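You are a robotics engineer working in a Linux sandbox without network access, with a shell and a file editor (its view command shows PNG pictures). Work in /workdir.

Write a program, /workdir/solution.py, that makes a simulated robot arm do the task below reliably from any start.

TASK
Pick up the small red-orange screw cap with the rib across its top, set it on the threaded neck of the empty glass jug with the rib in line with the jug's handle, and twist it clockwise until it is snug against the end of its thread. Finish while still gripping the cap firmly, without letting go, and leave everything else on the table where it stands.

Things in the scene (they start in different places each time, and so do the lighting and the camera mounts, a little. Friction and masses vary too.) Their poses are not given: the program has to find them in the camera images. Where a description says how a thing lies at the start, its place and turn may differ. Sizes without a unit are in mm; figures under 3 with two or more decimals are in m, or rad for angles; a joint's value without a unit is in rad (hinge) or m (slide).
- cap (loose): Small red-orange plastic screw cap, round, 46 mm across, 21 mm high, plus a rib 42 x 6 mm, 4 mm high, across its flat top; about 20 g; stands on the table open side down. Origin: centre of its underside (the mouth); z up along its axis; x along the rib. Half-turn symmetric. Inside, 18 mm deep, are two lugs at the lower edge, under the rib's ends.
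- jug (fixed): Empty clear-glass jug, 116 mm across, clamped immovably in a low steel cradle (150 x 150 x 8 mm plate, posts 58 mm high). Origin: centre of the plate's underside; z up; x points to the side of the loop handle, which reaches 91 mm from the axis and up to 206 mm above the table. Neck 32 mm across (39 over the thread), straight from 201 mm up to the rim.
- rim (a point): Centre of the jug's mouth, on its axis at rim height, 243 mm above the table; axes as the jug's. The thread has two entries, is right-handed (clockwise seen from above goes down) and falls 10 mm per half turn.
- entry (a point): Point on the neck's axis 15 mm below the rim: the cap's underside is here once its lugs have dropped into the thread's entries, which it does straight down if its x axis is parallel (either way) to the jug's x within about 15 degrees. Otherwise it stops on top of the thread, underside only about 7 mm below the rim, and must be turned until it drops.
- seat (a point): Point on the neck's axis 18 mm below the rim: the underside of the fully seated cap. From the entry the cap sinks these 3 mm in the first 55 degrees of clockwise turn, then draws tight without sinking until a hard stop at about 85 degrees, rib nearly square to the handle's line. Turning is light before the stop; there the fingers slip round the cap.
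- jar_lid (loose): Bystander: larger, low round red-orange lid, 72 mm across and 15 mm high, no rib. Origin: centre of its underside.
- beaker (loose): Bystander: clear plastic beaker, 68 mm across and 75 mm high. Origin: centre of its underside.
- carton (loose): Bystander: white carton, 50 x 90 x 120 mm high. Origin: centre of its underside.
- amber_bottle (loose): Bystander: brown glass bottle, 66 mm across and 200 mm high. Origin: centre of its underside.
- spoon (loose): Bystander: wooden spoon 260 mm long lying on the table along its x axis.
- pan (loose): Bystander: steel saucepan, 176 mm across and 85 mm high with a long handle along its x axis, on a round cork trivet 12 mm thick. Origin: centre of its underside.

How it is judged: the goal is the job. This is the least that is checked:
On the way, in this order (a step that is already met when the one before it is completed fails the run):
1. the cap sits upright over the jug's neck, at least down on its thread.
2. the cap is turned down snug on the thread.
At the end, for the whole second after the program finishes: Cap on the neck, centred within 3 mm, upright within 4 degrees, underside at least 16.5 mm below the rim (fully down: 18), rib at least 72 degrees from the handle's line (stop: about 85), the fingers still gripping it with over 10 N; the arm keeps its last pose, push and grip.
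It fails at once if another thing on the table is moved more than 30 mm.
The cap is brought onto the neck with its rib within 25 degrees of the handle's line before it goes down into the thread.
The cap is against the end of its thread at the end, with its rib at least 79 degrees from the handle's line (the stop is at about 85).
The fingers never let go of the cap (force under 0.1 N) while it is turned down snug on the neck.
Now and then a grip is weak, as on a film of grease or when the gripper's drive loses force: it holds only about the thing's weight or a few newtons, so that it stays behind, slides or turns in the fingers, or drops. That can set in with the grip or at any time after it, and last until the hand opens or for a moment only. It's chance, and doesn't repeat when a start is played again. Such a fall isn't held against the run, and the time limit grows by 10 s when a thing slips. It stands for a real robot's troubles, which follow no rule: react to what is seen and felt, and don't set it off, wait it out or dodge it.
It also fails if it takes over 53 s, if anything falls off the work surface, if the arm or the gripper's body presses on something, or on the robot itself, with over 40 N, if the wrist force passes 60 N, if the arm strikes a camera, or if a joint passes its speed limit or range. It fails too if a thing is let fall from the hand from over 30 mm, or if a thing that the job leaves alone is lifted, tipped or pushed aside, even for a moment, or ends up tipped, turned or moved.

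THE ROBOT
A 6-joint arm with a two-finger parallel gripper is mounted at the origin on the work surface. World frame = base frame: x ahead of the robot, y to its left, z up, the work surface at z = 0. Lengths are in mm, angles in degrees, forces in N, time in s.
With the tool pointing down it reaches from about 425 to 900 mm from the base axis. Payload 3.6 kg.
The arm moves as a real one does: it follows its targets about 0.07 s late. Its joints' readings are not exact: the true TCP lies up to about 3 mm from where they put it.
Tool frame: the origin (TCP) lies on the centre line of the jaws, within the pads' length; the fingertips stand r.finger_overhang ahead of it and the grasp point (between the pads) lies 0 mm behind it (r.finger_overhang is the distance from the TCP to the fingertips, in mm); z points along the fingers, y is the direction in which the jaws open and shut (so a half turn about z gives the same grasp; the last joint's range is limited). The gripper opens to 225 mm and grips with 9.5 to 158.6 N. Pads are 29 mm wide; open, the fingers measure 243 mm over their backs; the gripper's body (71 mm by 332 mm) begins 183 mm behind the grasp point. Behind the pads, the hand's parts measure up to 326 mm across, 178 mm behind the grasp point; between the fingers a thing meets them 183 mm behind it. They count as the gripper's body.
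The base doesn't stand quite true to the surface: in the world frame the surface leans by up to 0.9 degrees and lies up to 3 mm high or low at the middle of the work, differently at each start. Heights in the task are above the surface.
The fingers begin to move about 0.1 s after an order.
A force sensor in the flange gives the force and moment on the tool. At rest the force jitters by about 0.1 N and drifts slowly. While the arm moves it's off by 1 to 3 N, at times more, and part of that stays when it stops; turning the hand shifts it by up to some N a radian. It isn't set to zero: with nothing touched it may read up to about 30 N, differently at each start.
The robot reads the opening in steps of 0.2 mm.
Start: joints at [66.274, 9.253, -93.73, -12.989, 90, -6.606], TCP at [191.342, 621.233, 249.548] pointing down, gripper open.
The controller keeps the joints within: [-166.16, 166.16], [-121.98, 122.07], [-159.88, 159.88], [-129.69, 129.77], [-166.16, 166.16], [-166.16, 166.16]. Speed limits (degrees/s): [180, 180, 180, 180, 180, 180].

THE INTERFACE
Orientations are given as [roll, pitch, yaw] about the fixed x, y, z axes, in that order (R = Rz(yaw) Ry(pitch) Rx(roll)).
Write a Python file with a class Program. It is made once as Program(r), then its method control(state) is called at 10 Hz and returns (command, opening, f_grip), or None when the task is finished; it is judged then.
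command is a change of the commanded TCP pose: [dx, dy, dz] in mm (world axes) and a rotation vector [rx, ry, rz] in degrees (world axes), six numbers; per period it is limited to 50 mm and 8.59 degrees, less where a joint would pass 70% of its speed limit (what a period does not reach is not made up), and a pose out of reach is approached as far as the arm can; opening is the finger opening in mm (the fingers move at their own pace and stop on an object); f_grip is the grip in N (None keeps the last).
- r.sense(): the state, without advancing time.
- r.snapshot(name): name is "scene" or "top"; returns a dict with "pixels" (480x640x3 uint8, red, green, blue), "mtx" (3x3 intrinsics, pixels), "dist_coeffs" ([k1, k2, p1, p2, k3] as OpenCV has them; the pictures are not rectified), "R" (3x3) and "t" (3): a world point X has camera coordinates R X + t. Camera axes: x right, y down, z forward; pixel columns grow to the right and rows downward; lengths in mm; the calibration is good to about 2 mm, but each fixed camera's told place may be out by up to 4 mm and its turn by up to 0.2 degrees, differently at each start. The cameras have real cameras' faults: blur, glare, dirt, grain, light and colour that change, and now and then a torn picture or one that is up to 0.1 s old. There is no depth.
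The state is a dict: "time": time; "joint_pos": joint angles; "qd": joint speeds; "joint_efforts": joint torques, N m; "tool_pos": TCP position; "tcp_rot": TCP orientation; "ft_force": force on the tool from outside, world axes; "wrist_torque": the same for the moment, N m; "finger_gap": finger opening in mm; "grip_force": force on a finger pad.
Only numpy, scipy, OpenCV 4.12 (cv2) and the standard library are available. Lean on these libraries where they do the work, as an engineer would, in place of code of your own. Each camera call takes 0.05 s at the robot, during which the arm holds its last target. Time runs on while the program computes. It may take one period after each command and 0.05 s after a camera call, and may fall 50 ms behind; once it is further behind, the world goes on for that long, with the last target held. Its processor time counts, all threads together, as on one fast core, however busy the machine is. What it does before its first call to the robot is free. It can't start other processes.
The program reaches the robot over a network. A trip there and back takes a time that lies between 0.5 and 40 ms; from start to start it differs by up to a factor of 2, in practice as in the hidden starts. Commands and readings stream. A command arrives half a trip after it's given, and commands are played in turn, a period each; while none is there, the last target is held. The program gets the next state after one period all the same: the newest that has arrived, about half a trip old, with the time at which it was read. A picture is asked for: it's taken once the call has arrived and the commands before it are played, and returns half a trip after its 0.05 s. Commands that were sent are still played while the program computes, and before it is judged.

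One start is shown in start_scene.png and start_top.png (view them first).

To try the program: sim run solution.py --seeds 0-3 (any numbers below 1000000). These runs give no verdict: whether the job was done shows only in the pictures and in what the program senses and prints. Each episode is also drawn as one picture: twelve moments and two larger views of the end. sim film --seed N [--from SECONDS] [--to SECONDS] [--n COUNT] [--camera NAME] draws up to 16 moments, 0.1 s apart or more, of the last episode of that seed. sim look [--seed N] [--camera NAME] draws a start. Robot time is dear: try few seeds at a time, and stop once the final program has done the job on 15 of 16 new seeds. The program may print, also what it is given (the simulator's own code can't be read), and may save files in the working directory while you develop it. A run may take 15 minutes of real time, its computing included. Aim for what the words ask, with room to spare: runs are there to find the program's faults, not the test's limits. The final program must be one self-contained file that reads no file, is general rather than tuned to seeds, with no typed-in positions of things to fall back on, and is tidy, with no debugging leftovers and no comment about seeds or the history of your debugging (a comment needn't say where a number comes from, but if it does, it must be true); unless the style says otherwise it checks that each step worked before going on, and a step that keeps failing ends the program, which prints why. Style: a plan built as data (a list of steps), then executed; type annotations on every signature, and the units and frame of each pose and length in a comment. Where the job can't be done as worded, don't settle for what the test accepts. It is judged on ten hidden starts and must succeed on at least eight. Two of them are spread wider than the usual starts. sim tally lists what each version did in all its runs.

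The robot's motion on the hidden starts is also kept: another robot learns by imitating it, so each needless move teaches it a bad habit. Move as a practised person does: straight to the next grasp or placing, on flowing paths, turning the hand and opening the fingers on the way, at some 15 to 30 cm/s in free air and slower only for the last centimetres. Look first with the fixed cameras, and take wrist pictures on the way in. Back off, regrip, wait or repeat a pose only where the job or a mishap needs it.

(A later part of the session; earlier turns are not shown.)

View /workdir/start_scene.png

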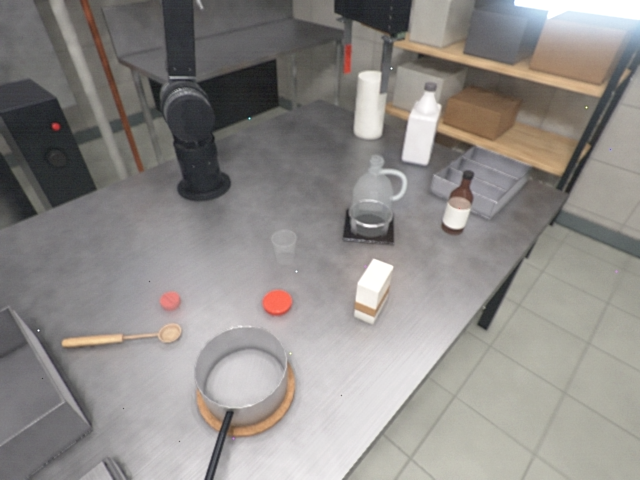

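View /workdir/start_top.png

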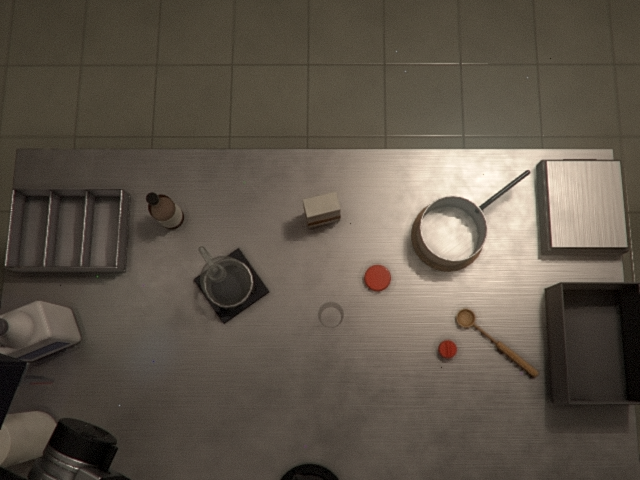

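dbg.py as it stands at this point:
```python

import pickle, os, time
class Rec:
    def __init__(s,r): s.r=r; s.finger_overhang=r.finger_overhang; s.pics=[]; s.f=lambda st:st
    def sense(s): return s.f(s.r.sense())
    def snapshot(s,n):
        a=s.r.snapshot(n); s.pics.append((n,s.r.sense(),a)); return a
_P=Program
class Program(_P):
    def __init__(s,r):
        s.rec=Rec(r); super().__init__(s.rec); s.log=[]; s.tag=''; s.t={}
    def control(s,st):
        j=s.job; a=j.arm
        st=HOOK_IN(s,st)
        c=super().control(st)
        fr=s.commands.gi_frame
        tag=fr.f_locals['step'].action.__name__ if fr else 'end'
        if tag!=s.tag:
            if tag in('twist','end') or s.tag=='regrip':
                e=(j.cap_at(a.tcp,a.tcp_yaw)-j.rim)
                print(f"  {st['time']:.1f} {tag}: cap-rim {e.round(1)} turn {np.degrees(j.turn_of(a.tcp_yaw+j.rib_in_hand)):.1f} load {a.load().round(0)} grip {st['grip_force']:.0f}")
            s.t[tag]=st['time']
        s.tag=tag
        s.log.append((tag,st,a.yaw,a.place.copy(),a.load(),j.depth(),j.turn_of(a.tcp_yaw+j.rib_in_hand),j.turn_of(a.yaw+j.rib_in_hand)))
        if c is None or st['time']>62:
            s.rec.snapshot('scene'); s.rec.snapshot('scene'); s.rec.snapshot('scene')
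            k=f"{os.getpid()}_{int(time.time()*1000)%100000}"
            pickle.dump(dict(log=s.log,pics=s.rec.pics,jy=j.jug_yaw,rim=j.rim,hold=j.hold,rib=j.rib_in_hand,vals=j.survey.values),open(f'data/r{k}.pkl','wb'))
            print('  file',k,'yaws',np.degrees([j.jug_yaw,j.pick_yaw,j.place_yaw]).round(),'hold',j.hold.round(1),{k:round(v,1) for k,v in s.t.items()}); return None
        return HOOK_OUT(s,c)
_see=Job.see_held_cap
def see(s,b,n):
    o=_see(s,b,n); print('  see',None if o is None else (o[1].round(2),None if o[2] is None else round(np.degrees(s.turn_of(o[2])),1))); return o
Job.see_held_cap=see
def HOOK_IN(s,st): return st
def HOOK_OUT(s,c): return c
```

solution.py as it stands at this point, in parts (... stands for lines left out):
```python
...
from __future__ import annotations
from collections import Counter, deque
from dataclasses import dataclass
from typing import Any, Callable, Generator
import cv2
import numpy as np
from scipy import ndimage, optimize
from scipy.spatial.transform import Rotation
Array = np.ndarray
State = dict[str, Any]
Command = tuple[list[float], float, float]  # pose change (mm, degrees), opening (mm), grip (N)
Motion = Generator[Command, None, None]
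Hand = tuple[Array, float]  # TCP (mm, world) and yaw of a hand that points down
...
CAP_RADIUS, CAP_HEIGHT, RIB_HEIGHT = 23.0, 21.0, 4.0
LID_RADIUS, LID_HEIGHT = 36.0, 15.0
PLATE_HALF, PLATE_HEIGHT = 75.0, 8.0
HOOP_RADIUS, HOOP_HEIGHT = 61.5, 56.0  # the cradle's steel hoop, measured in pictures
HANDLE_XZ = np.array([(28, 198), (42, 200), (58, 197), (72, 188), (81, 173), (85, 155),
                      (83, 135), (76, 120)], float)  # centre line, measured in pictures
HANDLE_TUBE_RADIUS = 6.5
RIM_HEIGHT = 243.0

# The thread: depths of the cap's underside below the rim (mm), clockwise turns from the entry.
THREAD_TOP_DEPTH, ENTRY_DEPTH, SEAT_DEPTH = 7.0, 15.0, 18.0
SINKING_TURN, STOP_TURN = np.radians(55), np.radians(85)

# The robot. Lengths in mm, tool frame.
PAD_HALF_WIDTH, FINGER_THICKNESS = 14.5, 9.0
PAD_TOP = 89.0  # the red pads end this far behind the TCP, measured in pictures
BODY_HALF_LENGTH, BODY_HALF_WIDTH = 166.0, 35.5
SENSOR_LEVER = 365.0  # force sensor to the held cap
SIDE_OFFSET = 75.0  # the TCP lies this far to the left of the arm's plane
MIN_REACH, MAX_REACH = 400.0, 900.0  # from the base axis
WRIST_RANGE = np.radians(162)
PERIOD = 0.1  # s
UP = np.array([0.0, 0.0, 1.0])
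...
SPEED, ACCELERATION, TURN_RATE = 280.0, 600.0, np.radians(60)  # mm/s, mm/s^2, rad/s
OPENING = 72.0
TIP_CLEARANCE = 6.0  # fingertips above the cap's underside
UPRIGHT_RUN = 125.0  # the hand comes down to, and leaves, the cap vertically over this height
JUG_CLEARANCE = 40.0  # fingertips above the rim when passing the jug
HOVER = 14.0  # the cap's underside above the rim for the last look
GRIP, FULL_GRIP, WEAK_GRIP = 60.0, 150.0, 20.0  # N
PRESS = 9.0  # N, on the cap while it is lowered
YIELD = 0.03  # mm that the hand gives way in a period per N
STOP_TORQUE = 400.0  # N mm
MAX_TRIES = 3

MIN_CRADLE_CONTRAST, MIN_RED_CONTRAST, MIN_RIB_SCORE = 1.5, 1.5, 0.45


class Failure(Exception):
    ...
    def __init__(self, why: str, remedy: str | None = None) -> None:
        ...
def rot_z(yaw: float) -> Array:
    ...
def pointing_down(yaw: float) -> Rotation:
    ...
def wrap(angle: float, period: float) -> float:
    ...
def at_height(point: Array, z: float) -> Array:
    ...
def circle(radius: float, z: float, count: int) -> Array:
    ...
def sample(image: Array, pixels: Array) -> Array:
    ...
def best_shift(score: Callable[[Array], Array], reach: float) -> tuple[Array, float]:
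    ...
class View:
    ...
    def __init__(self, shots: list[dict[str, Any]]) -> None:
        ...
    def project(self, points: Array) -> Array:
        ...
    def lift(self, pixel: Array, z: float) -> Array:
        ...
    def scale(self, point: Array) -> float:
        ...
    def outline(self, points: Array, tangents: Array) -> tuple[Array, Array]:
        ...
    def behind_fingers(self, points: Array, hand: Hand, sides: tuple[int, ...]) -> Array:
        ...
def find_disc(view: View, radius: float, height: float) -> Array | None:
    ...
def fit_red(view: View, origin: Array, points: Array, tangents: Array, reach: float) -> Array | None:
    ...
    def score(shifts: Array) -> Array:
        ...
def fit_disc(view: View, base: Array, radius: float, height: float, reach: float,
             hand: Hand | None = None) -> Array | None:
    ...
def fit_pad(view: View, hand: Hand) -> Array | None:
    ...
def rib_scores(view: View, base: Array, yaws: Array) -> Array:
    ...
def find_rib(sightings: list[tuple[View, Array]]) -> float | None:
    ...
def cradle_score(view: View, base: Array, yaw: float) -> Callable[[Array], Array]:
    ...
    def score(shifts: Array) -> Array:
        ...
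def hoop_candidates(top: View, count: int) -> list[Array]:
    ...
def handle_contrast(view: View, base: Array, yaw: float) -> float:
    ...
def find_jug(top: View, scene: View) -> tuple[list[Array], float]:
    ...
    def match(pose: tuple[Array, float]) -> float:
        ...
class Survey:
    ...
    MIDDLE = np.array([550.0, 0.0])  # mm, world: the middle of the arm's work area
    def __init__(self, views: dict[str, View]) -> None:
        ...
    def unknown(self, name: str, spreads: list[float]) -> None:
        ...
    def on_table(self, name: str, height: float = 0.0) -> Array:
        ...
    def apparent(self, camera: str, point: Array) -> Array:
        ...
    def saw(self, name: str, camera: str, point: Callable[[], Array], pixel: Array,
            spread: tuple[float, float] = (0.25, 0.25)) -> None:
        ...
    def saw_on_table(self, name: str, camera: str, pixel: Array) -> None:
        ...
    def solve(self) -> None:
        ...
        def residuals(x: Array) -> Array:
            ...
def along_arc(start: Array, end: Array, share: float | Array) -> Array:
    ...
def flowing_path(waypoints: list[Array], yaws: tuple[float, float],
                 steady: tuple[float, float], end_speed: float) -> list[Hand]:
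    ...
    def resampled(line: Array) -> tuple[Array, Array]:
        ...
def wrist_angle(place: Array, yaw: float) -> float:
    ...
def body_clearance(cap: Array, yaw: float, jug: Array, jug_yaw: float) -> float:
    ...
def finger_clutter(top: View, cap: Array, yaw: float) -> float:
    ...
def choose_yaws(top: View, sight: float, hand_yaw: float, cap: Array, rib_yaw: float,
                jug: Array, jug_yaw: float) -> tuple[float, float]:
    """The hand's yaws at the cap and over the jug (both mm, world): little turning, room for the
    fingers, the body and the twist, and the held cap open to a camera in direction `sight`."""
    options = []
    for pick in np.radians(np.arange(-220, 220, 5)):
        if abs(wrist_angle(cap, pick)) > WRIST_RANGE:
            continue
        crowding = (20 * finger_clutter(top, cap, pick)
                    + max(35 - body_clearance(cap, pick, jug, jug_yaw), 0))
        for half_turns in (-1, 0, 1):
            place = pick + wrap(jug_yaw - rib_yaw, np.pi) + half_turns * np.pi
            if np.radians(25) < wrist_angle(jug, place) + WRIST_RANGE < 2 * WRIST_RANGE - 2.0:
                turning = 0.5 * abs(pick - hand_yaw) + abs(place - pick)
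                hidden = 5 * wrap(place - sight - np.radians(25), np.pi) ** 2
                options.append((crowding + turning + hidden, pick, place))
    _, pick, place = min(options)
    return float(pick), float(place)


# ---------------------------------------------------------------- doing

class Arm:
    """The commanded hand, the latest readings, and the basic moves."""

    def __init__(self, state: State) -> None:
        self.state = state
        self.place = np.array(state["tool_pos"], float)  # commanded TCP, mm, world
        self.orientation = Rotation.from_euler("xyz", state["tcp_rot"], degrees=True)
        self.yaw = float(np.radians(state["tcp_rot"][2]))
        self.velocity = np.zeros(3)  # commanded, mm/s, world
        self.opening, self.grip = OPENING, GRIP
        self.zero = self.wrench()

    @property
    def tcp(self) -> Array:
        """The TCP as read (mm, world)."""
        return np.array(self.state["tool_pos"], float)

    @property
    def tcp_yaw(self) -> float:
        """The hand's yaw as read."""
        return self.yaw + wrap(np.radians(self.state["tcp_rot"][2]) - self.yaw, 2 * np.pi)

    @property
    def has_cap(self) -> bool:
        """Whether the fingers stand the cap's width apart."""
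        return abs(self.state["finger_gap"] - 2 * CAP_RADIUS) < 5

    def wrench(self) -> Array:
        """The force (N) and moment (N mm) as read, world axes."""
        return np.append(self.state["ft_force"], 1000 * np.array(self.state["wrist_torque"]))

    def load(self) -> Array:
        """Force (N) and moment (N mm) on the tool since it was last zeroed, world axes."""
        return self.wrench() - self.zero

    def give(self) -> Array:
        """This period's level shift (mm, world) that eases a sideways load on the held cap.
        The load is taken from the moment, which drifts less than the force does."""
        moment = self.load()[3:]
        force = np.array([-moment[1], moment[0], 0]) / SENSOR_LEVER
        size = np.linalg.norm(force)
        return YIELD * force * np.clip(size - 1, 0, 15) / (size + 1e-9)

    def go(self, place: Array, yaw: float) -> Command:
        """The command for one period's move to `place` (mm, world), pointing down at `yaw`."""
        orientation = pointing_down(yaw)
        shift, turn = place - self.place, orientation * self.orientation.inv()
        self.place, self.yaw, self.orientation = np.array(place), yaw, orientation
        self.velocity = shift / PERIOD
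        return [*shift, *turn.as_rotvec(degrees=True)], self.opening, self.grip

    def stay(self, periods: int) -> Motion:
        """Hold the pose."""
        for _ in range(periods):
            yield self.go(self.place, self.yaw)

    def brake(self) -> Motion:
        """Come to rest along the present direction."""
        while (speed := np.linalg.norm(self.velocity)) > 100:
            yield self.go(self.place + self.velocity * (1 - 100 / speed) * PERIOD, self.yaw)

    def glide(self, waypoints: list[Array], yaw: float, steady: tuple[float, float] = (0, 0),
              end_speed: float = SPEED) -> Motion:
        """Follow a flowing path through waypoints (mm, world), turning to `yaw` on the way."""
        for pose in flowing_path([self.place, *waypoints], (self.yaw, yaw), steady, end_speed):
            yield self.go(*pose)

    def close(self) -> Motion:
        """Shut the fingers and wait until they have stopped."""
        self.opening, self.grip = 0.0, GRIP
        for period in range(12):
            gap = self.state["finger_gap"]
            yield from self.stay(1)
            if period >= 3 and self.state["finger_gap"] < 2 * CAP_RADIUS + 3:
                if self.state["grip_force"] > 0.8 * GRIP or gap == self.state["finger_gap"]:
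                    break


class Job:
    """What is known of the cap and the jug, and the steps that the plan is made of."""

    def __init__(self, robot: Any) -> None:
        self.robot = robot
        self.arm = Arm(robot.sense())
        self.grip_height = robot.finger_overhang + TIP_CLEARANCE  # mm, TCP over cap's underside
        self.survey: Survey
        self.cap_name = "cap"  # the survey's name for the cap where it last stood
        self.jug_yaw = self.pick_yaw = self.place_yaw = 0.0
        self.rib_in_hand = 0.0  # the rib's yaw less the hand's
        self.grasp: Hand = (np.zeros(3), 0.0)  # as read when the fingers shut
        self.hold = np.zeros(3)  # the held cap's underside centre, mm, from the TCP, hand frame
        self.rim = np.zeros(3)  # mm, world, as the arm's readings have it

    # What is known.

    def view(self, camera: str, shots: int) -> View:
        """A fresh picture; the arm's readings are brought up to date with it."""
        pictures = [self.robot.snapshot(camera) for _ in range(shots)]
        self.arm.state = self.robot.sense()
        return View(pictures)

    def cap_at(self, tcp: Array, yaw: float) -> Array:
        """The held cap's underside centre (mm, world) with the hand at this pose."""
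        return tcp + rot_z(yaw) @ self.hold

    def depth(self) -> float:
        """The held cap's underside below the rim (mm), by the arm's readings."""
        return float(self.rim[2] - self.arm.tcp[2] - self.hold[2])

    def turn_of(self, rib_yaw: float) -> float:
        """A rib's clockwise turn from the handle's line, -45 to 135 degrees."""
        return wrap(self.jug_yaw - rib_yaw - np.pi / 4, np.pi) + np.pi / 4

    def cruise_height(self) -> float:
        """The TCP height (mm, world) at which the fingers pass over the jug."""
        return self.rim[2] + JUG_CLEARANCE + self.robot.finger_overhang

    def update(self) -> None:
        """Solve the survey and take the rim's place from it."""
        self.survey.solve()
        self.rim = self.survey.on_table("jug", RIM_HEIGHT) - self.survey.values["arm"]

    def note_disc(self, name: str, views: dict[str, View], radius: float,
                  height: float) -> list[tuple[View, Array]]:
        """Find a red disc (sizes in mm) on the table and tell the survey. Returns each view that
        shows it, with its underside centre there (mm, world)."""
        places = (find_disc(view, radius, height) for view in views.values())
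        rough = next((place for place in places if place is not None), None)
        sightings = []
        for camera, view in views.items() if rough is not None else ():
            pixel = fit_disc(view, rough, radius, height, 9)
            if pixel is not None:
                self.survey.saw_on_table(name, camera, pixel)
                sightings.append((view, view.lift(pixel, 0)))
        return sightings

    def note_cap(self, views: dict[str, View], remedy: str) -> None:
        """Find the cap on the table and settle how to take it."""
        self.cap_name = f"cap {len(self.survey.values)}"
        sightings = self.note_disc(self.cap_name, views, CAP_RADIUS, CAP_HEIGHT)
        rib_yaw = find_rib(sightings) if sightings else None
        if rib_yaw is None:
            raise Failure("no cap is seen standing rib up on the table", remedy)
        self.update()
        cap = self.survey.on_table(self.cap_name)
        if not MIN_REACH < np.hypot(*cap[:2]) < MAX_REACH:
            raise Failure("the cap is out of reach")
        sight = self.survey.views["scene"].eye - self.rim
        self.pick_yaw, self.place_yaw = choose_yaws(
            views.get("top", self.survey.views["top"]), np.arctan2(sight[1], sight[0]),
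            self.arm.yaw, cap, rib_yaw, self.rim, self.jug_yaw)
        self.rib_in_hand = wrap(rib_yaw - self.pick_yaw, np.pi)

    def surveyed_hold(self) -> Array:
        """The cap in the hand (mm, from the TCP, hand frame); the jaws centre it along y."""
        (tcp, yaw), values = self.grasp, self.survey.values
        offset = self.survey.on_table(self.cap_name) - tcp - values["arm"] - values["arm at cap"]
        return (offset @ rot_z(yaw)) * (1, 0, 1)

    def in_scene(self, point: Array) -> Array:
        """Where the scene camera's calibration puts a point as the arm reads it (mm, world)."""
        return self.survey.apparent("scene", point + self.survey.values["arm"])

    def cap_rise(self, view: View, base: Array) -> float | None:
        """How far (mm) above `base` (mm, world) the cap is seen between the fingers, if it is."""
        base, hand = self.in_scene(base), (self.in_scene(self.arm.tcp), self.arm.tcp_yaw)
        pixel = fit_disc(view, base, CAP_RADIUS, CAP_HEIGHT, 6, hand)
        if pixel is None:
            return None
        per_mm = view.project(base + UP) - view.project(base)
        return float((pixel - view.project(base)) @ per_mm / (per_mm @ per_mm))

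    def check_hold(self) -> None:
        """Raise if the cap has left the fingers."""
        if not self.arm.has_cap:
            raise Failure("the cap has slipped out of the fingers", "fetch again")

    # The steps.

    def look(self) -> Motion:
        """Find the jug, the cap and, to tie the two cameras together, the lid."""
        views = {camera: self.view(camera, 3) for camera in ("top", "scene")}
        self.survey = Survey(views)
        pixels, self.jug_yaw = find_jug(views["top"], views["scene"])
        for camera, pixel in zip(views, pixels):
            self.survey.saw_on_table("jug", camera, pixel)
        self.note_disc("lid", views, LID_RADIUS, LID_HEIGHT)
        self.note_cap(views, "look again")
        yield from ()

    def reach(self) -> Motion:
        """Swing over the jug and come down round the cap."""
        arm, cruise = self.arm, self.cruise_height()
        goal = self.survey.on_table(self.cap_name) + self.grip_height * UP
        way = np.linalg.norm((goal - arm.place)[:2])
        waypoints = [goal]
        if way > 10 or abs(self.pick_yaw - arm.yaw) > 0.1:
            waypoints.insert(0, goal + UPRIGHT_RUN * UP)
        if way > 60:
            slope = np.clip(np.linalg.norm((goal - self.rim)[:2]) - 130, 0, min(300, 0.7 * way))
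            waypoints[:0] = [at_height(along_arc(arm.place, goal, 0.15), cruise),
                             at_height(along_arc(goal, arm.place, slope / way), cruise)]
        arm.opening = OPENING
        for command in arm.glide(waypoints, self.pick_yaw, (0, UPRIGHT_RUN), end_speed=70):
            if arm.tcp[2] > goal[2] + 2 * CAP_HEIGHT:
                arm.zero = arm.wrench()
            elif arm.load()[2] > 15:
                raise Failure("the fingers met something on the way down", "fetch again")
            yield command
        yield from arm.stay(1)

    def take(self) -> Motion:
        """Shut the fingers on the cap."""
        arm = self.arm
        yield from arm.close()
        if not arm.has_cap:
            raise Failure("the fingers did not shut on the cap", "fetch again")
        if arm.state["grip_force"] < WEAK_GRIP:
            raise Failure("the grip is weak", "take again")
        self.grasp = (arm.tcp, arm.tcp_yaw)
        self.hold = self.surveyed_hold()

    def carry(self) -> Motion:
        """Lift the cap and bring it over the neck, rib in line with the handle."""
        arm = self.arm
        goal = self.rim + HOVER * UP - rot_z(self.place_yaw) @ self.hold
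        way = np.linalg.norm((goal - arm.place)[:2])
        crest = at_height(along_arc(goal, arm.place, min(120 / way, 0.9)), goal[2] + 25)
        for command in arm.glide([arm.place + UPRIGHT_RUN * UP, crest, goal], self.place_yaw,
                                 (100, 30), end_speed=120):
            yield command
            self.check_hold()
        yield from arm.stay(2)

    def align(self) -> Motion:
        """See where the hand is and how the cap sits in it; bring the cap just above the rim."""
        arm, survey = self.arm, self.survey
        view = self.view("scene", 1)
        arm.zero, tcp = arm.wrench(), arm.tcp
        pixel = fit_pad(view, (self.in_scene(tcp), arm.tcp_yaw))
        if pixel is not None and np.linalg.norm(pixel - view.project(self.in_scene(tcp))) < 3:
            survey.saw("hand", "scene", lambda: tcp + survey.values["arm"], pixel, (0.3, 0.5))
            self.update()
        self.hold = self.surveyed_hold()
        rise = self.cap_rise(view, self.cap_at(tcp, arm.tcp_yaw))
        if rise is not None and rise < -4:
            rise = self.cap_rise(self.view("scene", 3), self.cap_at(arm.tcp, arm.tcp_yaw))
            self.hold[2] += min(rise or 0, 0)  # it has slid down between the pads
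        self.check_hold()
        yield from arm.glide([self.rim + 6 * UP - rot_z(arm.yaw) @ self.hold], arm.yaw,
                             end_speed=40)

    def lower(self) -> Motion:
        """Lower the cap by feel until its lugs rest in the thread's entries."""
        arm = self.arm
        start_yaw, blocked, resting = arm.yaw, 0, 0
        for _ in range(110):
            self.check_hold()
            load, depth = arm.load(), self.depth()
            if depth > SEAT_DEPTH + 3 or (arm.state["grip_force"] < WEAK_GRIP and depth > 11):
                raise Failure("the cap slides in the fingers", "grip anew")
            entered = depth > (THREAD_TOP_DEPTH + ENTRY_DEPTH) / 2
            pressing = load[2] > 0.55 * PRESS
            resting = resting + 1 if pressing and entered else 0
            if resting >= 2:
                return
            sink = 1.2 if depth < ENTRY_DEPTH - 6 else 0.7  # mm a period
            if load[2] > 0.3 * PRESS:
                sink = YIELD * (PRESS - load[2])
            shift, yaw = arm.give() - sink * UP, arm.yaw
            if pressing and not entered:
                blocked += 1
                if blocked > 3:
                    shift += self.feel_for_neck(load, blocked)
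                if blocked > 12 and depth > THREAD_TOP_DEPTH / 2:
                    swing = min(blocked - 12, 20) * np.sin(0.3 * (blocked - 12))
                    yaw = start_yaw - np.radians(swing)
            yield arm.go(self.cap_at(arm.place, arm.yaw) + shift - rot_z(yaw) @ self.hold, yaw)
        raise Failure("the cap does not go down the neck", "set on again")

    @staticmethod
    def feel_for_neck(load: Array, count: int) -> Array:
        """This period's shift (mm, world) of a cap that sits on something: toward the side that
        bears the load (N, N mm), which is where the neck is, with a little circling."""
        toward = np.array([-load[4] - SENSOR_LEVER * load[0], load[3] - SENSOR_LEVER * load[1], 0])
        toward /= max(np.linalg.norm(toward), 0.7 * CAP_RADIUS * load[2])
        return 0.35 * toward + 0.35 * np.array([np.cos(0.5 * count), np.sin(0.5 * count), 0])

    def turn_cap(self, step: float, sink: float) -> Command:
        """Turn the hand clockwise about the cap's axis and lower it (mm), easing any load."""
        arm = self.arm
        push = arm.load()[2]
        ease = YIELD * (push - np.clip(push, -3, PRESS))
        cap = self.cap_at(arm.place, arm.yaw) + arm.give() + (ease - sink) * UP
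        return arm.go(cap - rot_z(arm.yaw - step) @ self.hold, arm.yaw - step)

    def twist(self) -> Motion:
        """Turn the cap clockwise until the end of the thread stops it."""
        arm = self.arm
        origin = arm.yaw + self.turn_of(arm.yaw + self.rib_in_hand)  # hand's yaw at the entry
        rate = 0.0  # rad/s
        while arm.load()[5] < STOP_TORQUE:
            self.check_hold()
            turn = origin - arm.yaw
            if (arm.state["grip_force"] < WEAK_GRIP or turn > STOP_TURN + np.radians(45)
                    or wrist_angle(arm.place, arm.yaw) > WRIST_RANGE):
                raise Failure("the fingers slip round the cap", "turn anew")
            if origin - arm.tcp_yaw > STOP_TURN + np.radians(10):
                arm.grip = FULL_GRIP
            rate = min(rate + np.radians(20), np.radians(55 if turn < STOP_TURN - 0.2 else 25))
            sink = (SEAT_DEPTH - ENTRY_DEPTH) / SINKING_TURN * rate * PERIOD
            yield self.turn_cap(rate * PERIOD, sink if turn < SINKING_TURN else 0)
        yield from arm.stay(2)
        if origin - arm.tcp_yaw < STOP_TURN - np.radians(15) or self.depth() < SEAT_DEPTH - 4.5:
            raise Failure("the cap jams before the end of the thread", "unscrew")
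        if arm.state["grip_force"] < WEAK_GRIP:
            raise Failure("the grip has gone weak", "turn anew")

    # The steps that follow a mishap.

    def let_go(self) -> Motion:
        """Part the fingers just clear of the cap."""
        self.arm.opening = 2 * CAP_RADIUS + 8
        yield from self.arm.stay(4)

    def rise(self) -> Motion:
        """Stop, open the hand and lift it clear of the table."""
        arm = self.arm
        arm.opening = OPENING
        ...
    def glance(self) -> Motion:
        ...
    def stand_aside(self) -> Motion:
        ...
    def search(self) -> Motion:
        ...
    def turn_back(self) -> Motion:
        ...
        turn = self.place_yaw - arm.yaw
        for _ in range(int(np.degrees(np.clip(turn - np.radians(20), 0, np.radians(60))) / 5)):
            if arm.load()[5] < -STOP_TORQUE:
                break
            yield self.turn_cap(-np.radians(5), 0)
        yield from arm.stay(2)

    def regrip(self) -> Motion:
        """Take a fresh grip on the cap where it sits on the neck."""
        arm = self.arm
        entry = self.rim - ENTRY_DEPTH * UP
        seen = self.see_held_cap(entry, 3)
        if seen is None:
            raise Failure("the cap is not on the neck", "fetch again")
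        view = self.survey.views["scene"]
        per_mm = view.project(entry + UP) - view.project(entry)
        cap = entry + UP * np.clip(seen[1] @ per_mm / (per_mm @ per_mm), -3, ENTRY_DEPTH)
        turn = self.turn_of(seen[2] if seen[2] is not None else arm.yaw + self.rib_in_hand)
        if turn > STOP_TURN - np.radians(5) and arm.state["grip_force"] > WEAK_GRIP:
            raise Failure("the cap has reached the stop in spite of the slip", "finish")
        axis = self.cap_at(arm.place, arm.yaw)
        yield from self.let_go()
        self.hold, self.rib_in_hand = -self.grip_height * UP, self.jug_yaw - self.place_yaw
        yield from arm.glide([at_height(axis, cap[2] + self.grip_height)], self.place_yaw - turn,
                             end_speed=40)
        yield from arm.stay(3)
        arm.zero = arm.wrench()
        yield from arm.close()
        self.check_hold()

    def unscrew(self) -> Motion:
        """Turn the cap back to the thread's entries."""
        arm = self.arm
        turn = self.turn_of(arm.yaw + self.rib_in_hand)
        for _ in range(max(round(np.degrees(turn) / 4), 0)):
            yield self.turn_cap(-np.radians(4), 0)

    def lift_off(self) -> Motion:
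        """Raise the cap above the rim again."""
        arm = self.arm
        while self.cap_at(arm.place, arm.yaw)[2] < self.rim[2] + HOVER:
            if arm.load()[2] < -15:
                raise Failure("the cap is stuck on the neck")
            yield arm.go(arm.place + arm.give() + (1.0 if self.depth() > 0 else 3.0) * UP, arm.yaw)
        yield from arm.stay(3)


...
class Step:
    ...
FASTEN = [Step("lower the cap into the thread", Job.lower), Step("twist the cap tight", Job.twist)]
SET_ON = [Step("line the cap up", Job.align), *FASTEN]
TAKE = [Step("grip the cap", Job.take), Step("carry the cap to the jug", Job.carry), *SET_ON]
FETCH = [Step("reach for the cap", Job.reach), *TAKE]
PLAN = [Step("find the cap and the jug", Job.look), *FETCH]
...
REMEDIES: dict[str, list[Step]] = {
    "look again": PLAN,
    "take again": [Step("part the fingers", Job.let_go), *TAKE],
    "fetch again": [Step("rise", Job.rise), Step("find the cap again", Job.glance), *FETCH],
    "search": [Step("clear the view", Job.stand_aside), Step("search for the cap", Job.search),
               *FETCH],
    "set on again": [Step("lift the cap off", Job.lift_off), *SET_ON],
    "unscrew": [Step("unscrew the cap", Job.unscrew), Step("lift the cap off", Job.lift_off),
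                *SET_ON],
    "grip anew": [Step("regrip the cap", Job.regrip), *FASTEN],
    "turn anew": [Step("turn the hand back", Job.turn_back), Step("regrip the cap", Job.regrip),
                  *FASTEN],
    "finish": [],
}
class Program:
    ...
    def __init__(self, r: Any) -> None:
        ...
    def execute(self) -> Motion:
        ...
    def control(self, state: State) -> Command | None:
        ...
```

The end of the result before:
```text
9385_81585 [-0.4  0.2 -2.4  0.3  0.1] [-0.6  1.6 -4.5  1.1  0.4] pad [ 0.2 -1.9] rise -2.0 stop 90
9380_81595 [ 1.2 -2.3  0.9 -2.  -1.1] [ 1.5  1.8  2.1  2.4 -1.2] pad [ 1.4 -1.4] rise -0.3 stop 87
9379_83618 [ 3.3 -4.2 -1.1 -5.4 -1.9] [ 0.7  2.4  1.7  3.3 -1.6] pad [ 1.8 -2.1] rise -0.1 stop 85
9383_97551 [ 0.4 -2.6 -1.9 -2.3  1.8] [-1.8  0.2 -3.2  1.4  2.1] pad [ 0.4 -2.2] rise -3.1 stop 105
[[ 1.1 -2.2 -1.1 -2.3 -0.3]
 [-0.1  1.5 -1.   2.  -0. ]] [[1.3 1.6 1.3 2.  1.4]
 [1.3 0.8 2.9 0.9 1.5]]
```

```bash
cd /workdir; cat > ed.py <<'E'
s=open('solution.py').read()
def rep(a,b,new=None):
    global s
    if new is None:
        assert s.count(a)==1,(s.count(a),a); s=s.replace(a,b)
    else:
        i=s.index(a); j=s.index(b,i); s=s[:i]+new+s[j:]
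    open('solution.py','w').write(s)
E
python3 - <<'E'
exec(open('ed.py').read())
rep("PAD_TOP = 89.0","PAD_TOP = 94.0")
rep("YIELD = 0.03 ","YIELD = 0.04 ")
rep("STOP_TORQUE = 400.0  # N mm","RELAX = 0.2  # share of the arm's following error that is given up in a period of the twist\nSTOP_TORQUE = 750.0  # N mm")
rep("        self.velocity = np.zeros(3)  # commanded, mm/s, world\n","        self.trail = deque([self.place] * 3, maxlen=3)  # the last commanded TCPs, oldest first\n")
rep("        self.velocity = shift / PERIOD\n","        self.trail.append(self.place)\n")
rep('''        while (speed := np.linalg.norm(self.velocity)) > 100:
            yield self.go(self.place + self.velocity * (1 - 100 / speed) * PERIOD, self.yaw)
''','''        while (stride := np.linalg.norm(self.place - self.trail[-2])) > 10:  # mm a period
            yield self.go(self.place + (self.place - self.trail[-2]) * (1 - 10 / stride), self.yaw)
''')
rep("    def give(self)","    def go(self",'''    def push(self) -> Array:
        """The force on the held cap (N, world). Its level part is taken from the moment, which
        drifts less than the force does."""
        load = self.load()
        return np.array([-load[4] / SENSOR_LEVER, load[3] / SENSOR_LEVER, load[2]])

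    def give(self) -> Array:
        """This period's level shift (mm, world) that eases a sideways force on the held cap."""
        force = at_height(self.push(), 0)
        size = np.linalg.norm(force)
        return YIELD * force * np.clip(size - 1, 0, 20) / (size + 1e-9)

''')
rep("    def turn_cap(self","    # The steps that follow",'''    def turn_cap(self, step: float, sink: float) -> Command:
        """Turn the hand clockwise about the cap's axis and lower it (mm), going with any load."""
        arm = self.arm
        lift = arm.push()[2]
        ease = arm.give() + YIELD * (lift - np.clip(lift, 1, 5)) * UP
        relax = RELAX * (arm.tcp - arm.trail[0])
        cap = self.cap_at(arm.place, arm.yaw) + ease + relax - sink * UP
        return arm.go(cap - rot_z(arm.yaw - step) @ self.hold, arm.yaw - step)

    def twist(self) -> Motion:
        """Turn the cap clockwise until the end of the thread stops it."""
        arm = self.arm
        start_depth, rate = self.depth(), 0.0  # mm, rad/s
        while arm.load()[5] < STOP_TORQUE:
            self.check_hold()
            turn = self.place_yaw - arm.yaw
            if (turn > STOP_TURN + np.radians(45) or self.depth() > start_depth + 8
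                    or wrist_angle(arm.place, arm.yaw) > WRIST_RANGE):
                raise Failure("the fingers slip round the cap", "turn anew")
            if turn > STOP_TURN + np.radians(15):
                arm.grip = FULL_GRIP
            pace = np.clip(1.7 - np.linalg.norm(arm.push()) / 20, 0.3, 1)
            limit = pace * np.radians(50 if turn < STOP_TURN - np.radians(10) else 25)
            rate = min(rate + np.radians(20), limit)
            sink = (SEAT_DEPTH - ENTRY_DEPTH) / SINKING_TURN * rate * PERIOD
            yield self.turn_cap(rate * PERIOD, sink if turn < SINKING_TURN else 0)
        for _ in range(2):
            yield self.turn_cap(0, 0)
        self.check_hold()
        short = self.place_yaw - arm.tcp_yaw < STOP_TURN - np.radians(15) and not self.regripped
        if short or self.depth() < SEAT_DEPTH - 5:
            raise Failure("the cap jams before the end of the thread", "unscrew")
        if arm.state["grip_force"] < WEAK_GRIP:
            raise Failure("the grip has gone weak", "turn anew")

''')
rep("    def regrip(self)","    def lift_off",'''    def regrip(self) -> Motion:
        """Take a fresh grip on the cap where it sits on the neck, with the whole twist ahead."""
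        arm = self.arm
        entry = at_height(self.cap_at(arm.tcp, arm.tcp_yaw), self.rim[2] - ENTRY_DEPTH)
        rise = self.cap_rise(self.view("scene", 3), entry)
        if rise is None:
            raise Failure("the cap is not on the neck", "fetch again")
        cap = entry + np.clip(rise, ENTRY_DEPTH - SEAT_DEPTH, ENTRY_DEPTH) * UP
        self.regripped = self.regripped or self.place_yaw - arm.yaw > np.radians(10)
        self.hold[2] = -self.grip_height
        yield from self.let_go()
        yield from arm.glide([cap - rot_z(self.place_yaw) @ self.hold], self.place_yaw, end_speed=40)
        yield from arm.stay(2)
        arm.zero = arm.wrench()
        yield from arm.close()
        self.check_hold()

    def unscrew(self) -> Motion:
        """Turn the cap back to the thread's entries."""
        while (turn := self.place_yaw - self.arm.yaw) > 1e-3:
            yield self.turn_cap(-min(turn, np.radians(4)), 0)

''')
rep("        self.rib_in_hand = 0.0  # the rib's yaw less the hand's\n","        self.regripped = False  # since it was turned, so that the hand's yaw doesn't tell the cap's\n")
rep("        self.rib_in_hand = wrap(rib_yaw - self.pick_yaw, np.pi)\n","        self.regripped = False\n")
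rep("    def turn_of(","    def cruise_height","")
rep("        start_yaw, blocked, resting = arm.yaw, 0, 0\n","        too_deep = max(self.depth(), ENTRY_DEPTH) + 5\n        blocked, resting = 0, 0  # periods\n")
rep("if depth > SEAT_DEPTH + 3 or","if depth > too_deep or")
rep("yaw = start_yaw - np","yaw = self.place_yaw - np")
rep("                    yaw = self.place_yaw - np.radians(swing)\n","                    yaw = self.place_yaw - np.radians(swing)\n")
rep("            if resting >= 2:\n                return\n","            if resting >= 2:\n                self.place_yaw = arm.yaw\n                return\n")
d=open('dbg.py').read()
d=d.replace("j.turn_of(a.tcp_yaw+j.rib_in_hand)","(j.place_yaw-a.tcp_yaw)").replace("j.turn_of(a.yaw+j.rib_in_hand)","(j.place_yaw-a.yaw)").replace("rib=j.rib_in_hand,","").replace("import pickle, os, time","import pickle, os, time\nnp.set_printoptions(suppress=True)")
i=d.index("_see=");k=d.index("def HOOK_IN")
d=d[:i]+'''_see=Job.cap_rise
def see(s,v,b):
    o=_see(s,v,b); print('  rise',o and round(o,1)); return o
Job.cap_rise=see
'''+d[k:]
open('dbg.py','w').write(d)
E
cat solution.py dbg.py > dev.py; sim run dev.py --seeds 4-11 | grep -v drawn; python3 t2.py
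```

```text
seed 4: ran (19.07 s, 0.16 s of it while the program computed)
  peaks (forces smoothed over 0.04 s; joint_speed as a share of its limit): {'wrist_N': 22.08, 'joint_speed': 0.34}
  printed:
      rise 3.9
      14.5 twist: cap-rim [  4.8   0.9 -15.1] turn -0.1 load [    7.    -1.     8.  -567. -1895.    48.] grip 60
    The cap is tight on the jug.
      17.5 end: cap-rim [  2.8  -0.7 -18.9] turn 105.3 load [    1.    -3.     1. -1699. -1039.  2029.] grip 150
      file 13168_11879 yaws [-38.  70. 161.] hold [ -1.9   0.  -18.5] {'reach': 0.0, 'take': 5.1, 'carry': 5.5, 'align': 8.4, 'lower': 8.8, 'twist': 14.5, 'end': 17.5}
seed 5: ran (37.38 s, 0.13 s of it while the program computed)
  peaks (forces smoothed over 0.04 s; joint_speed as a share of its limit): {'wrist_N': 40.17, 'joint_speed': 0.35}
  printed:
      rise 2.8
      14.1 twist: cap-rim [  4.8  -0.1 -15.5] turn 0.1 load [  -2.   -0.   11. -230.  502.  -64.] grip 60
    twist the cap tight: the cap jams before the end of the thread; next: unscrew.
      rise 3.1
      24.2 twist: cap-rim [  4.8   0.1 -15.6] turn -0.1 load [  -2.   -1.   13. -222.  635.  -61.] grip 60
    twist the cap tight: the cap jams before the end of the thread; next: unscrew.
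      rise 3.4
      33.9 twist: cap-rim [  4.6  -0.3 -15.8] turn 0.1 load [ -1.  -0.  11.  -7. 502. -30.] grip 60
    Giving up: could not twist the cap tight: the cap jams before the end of the thread.
      35.8 end: cap-rim [  3.5  -0.4 -18.8] turn 66.3 load [   -7.    -4.    17. -2039.  2864.   722.] grip 60
      file 13163_35240 yaws [-20. 100. 145.] hold [  1.4   0.  -16.1] {'reach': 0.0, 'take': 6.1, 'carry': 6.5, 'align': 30.2, 'lower': 30.7, 'twist': 33.9, 'unscrew': 26.1, 'lift_off': 27.8, 'end': 35.8}
seed 6: stopped at 20.27 s: the force at the wrist passed 60 N (20.27 s, 0.19 s of it while the program computed)
  peaks (forces smoothed over 0.04 s; joint_speed as a share of its limit): {'wrist_N': 63.39, 'joint_speed': 0.33}
  printed:
      rise 5.6
      16.5 twist: cap-rim [  6.   -0.9 -15.5] turn -0.0 load [   -3.    -8.    12. -2723.  1419.   -51.] grip 60
seed 7: ran (15.52 s, 0.2 s of it while the program computed)
  peaks (forces smoothed over 0.04 s; joint_speed as a share of its limit): {'wrist_N': 29.75, 'joint_speed': 0.3}
  printed:
      rise -0.1
      10.9 twist: cap-rim [  1.4  -0.5 -13. ] turn -0.0 load [  -2.   -1.   11. -704.  761.  -52.] grip 60
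    The cap is tight on the jug.
      13.9 end: cap-rim [  0.7  -1.2 -17.2] turn 92.4 load [   3.   -4.   -3. -527. -552.  -93.] grip 60
      file 13165_5202 yaws [-25. 140. 140.] hold [  2.5   0.  -16.5] {'reach': 0.0, 'take': 5.4, 'carry': 5.8, 'align': 8.4, 'lower': 8.8, 'twist': 10.9, 'end': 13.9}
seed 8: ran (18.26 s, 0.14 s of it while the program computed)
  peaks (forces smoothed over 0.04 s; joint_speed as a share of its limit): {'wrist_N': 27.28, 'joint_speed': 0.47}
  printed:
      rise -1.8
      14.3 twist: cap-rim [ -2.6   2.8 -14.1] turn 0.1 load [ -2.   1.  13. 311. 984. -37.] grip 60
    The cap is tight on the jug.
      16.7 end: cap-rim [  1.6   4.2 -16.6] turn 87.8 load [   10.     7.    16.  2949. -1483.  1430.] grip 60
      file 13949_35209 yaws [ 27.  50. -29.] hold [ -1.8   0.  -17. ] {'reach': 0.0, 'take': 6.0, 'carry': 6.4, 'align': 9.4, 'lower': 9.8, 'twist': 14.3, 'end': 16.7}
seed 9: ran (15.17 s, 0.14 s of it while the program computed)
  peaks (forces smoothed over 0.04 s; joint_speed as a share of its limit): {'wrist_N': 40.84, 'joint_speed': 0.45}
  printed:
      rise 2.4
      10.7 twist: cap-rim [  2.5  -0.7 -16.2] turn 0.0 load [  -2.   -1.   11. -402.  791.  -65.] grip 60
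    The cap is tight on the jug.
      13.6 end: cap-rim [  1.7  -1.8 -19. ] turn 89.8 load [  -3.    2.    9. -262. 1601.  719.] grip 60
      file 14260_38577 yaws [ 25.  40. -28.] hold [ -2.2   0.  -17.4] {'reach': 0.0, 'take': 4.8, 'carry': 5.2, 'align': 7.7, 'lower': 8.1, 'twist': 10.7, 'end': 13.6}
seed 10: ran (17.96 s, 0.14 s of it while the program computed)
  peaks (forces smoothed over 0.04 s; joint_speed as a share of its limit): {'wrist_N': 21.18, 'joint_speed': 0.37}
  printed:
      rise 3.5
      13.9 twist: cap-rim [  0.8  -4.8 -15.5] turn 0.0 load [ -11.    0.   18.  202. 4037.  -66.] grip 60
    The cap is tight on the jug.
      16.4 end: cap-rim [  1.2  -5.2 -18.5] turn 93.7 load [   0.    3.    3. -638.  616. -670.] grip 60
      file 14263_44521 yaws [-32.  85. 138.] hold [  0.4  -0.  -17.9] {'reach': 0.0, 'take': 6.0, 'carry': 6.4, 'align': 9.4, 'lower': 9.8, 'twist': 13.9, 'end': 16.4}
seed 11: ran (15.66 s, 0.14 s of it while the program computed)
  peaks (forces smoothed over 0.04 s; joint_speed as a share of its limit): {'wrist_N': 29.78, 'joint_speed': 0.29}
  printed:
      rise 1.8
      11.3 twist: cap-rim [  1.8   0.8 -15.6] turn 0.0 load [  -1.   -1.   14. -158.  793.  -45.] grip 60
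    The cap is tight on the jug.
      14.1 end: cap-rim [  0.5   0.1 -18.7] turn 92.0 load [ -17.    0.   21.  315. 5636. 1354.] grip 60
      file 15153_65259 yaws [-43.  70. 150.] hold [  1.9  -0.  -18.1] {'reach': 0.0, 'take': 5.3, 'carry': 5.7, 'align': 8.5, 'lower': 8.9, 'twist': 11.3, 'end': 14.1}
8 run
9385_81585 [-0.4  0.2 -2.4  0.3  0.1] [-0.4  0.1 -2.6  0.1  0.1] pad [-0.1  0. ] rise -0.5 stop 90
9380_81595 [ 1.2 -2.3  0.9 -2.  -1.1] [ 1.7 -0.   4.4  1.2 -1.1] pad [1.2 0.6] rise 0.8 stop 87
9379_83618 [ 3.3 -4.2 -1.1 -5.4 -1.9] [ 3.4 -0.5  2.7 -0.3 -2. ] pad [ 1.5 -0.1] rise 2.8 stop 85
9383_97551 [ 0.4 -2.6 -1.9 -2.3  1.8] [ 0.  -1.7 -1.4 -0.6  1.8] pad [ 0.4 -0.2] rise -0.8 stop 105
13165_5202 [-0.1 -2.8 -4.  -3.1  2. ] [ 1.3 -0.8  0.5 -0.7  1.7] pad [1.1 1.2] rise -0.1 stop 92
13168_11879 [ 1.7 -0.4  2.7 -1.  -0.9] [ 5.3  0.7  3.  -1.  -0.9] pad [ 1.1 -0.4] rise 3.9 stop 105
13949_35209 [-3.4  1.2 -1.2  1.7  2. ] [-2.6  3.   2.2  4.3  1.6] pad [0.9 0.9] rise -1.8 stop 88
13163_35240 [ 2.4 -0.8 -0.1 -1.6 -0.4] [ 4.8 -0.1  1.7 -1.1 -0.5] pad [0.9 0.3] rise 2.8 stop 66
14260_38577 [ 2.3 -3.  -2.1 -4.6 -1. ] [ 2.5 -0.9  0.8 -1.7 -1.1] pad [0.9 0.4] rise 2.4 stop 90
14263_44521 [ 0.  -4.9  1.  -5.1 -0.5] [ 0.  -4.9  1.  -5.1 -0.5] pad None rise 3.5 stop 94
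15153_65259 [ 4.7  1.1  0.6 -0.1 -0.9] [ 1.7  0.8 -0.5  0.1 -0.7] pad [-0.8 -0.4] rise 1.8 stop 92
[[ 1.1 -1.7 -0.7 -2.1 -0.1]
 [ 1.6 -0.4  1.1 -0.4 -0.1]] [[2.1 2.  1.8 2.2 1.3]
 [2.2 1.8 1.9 2.1 1.2]]
```

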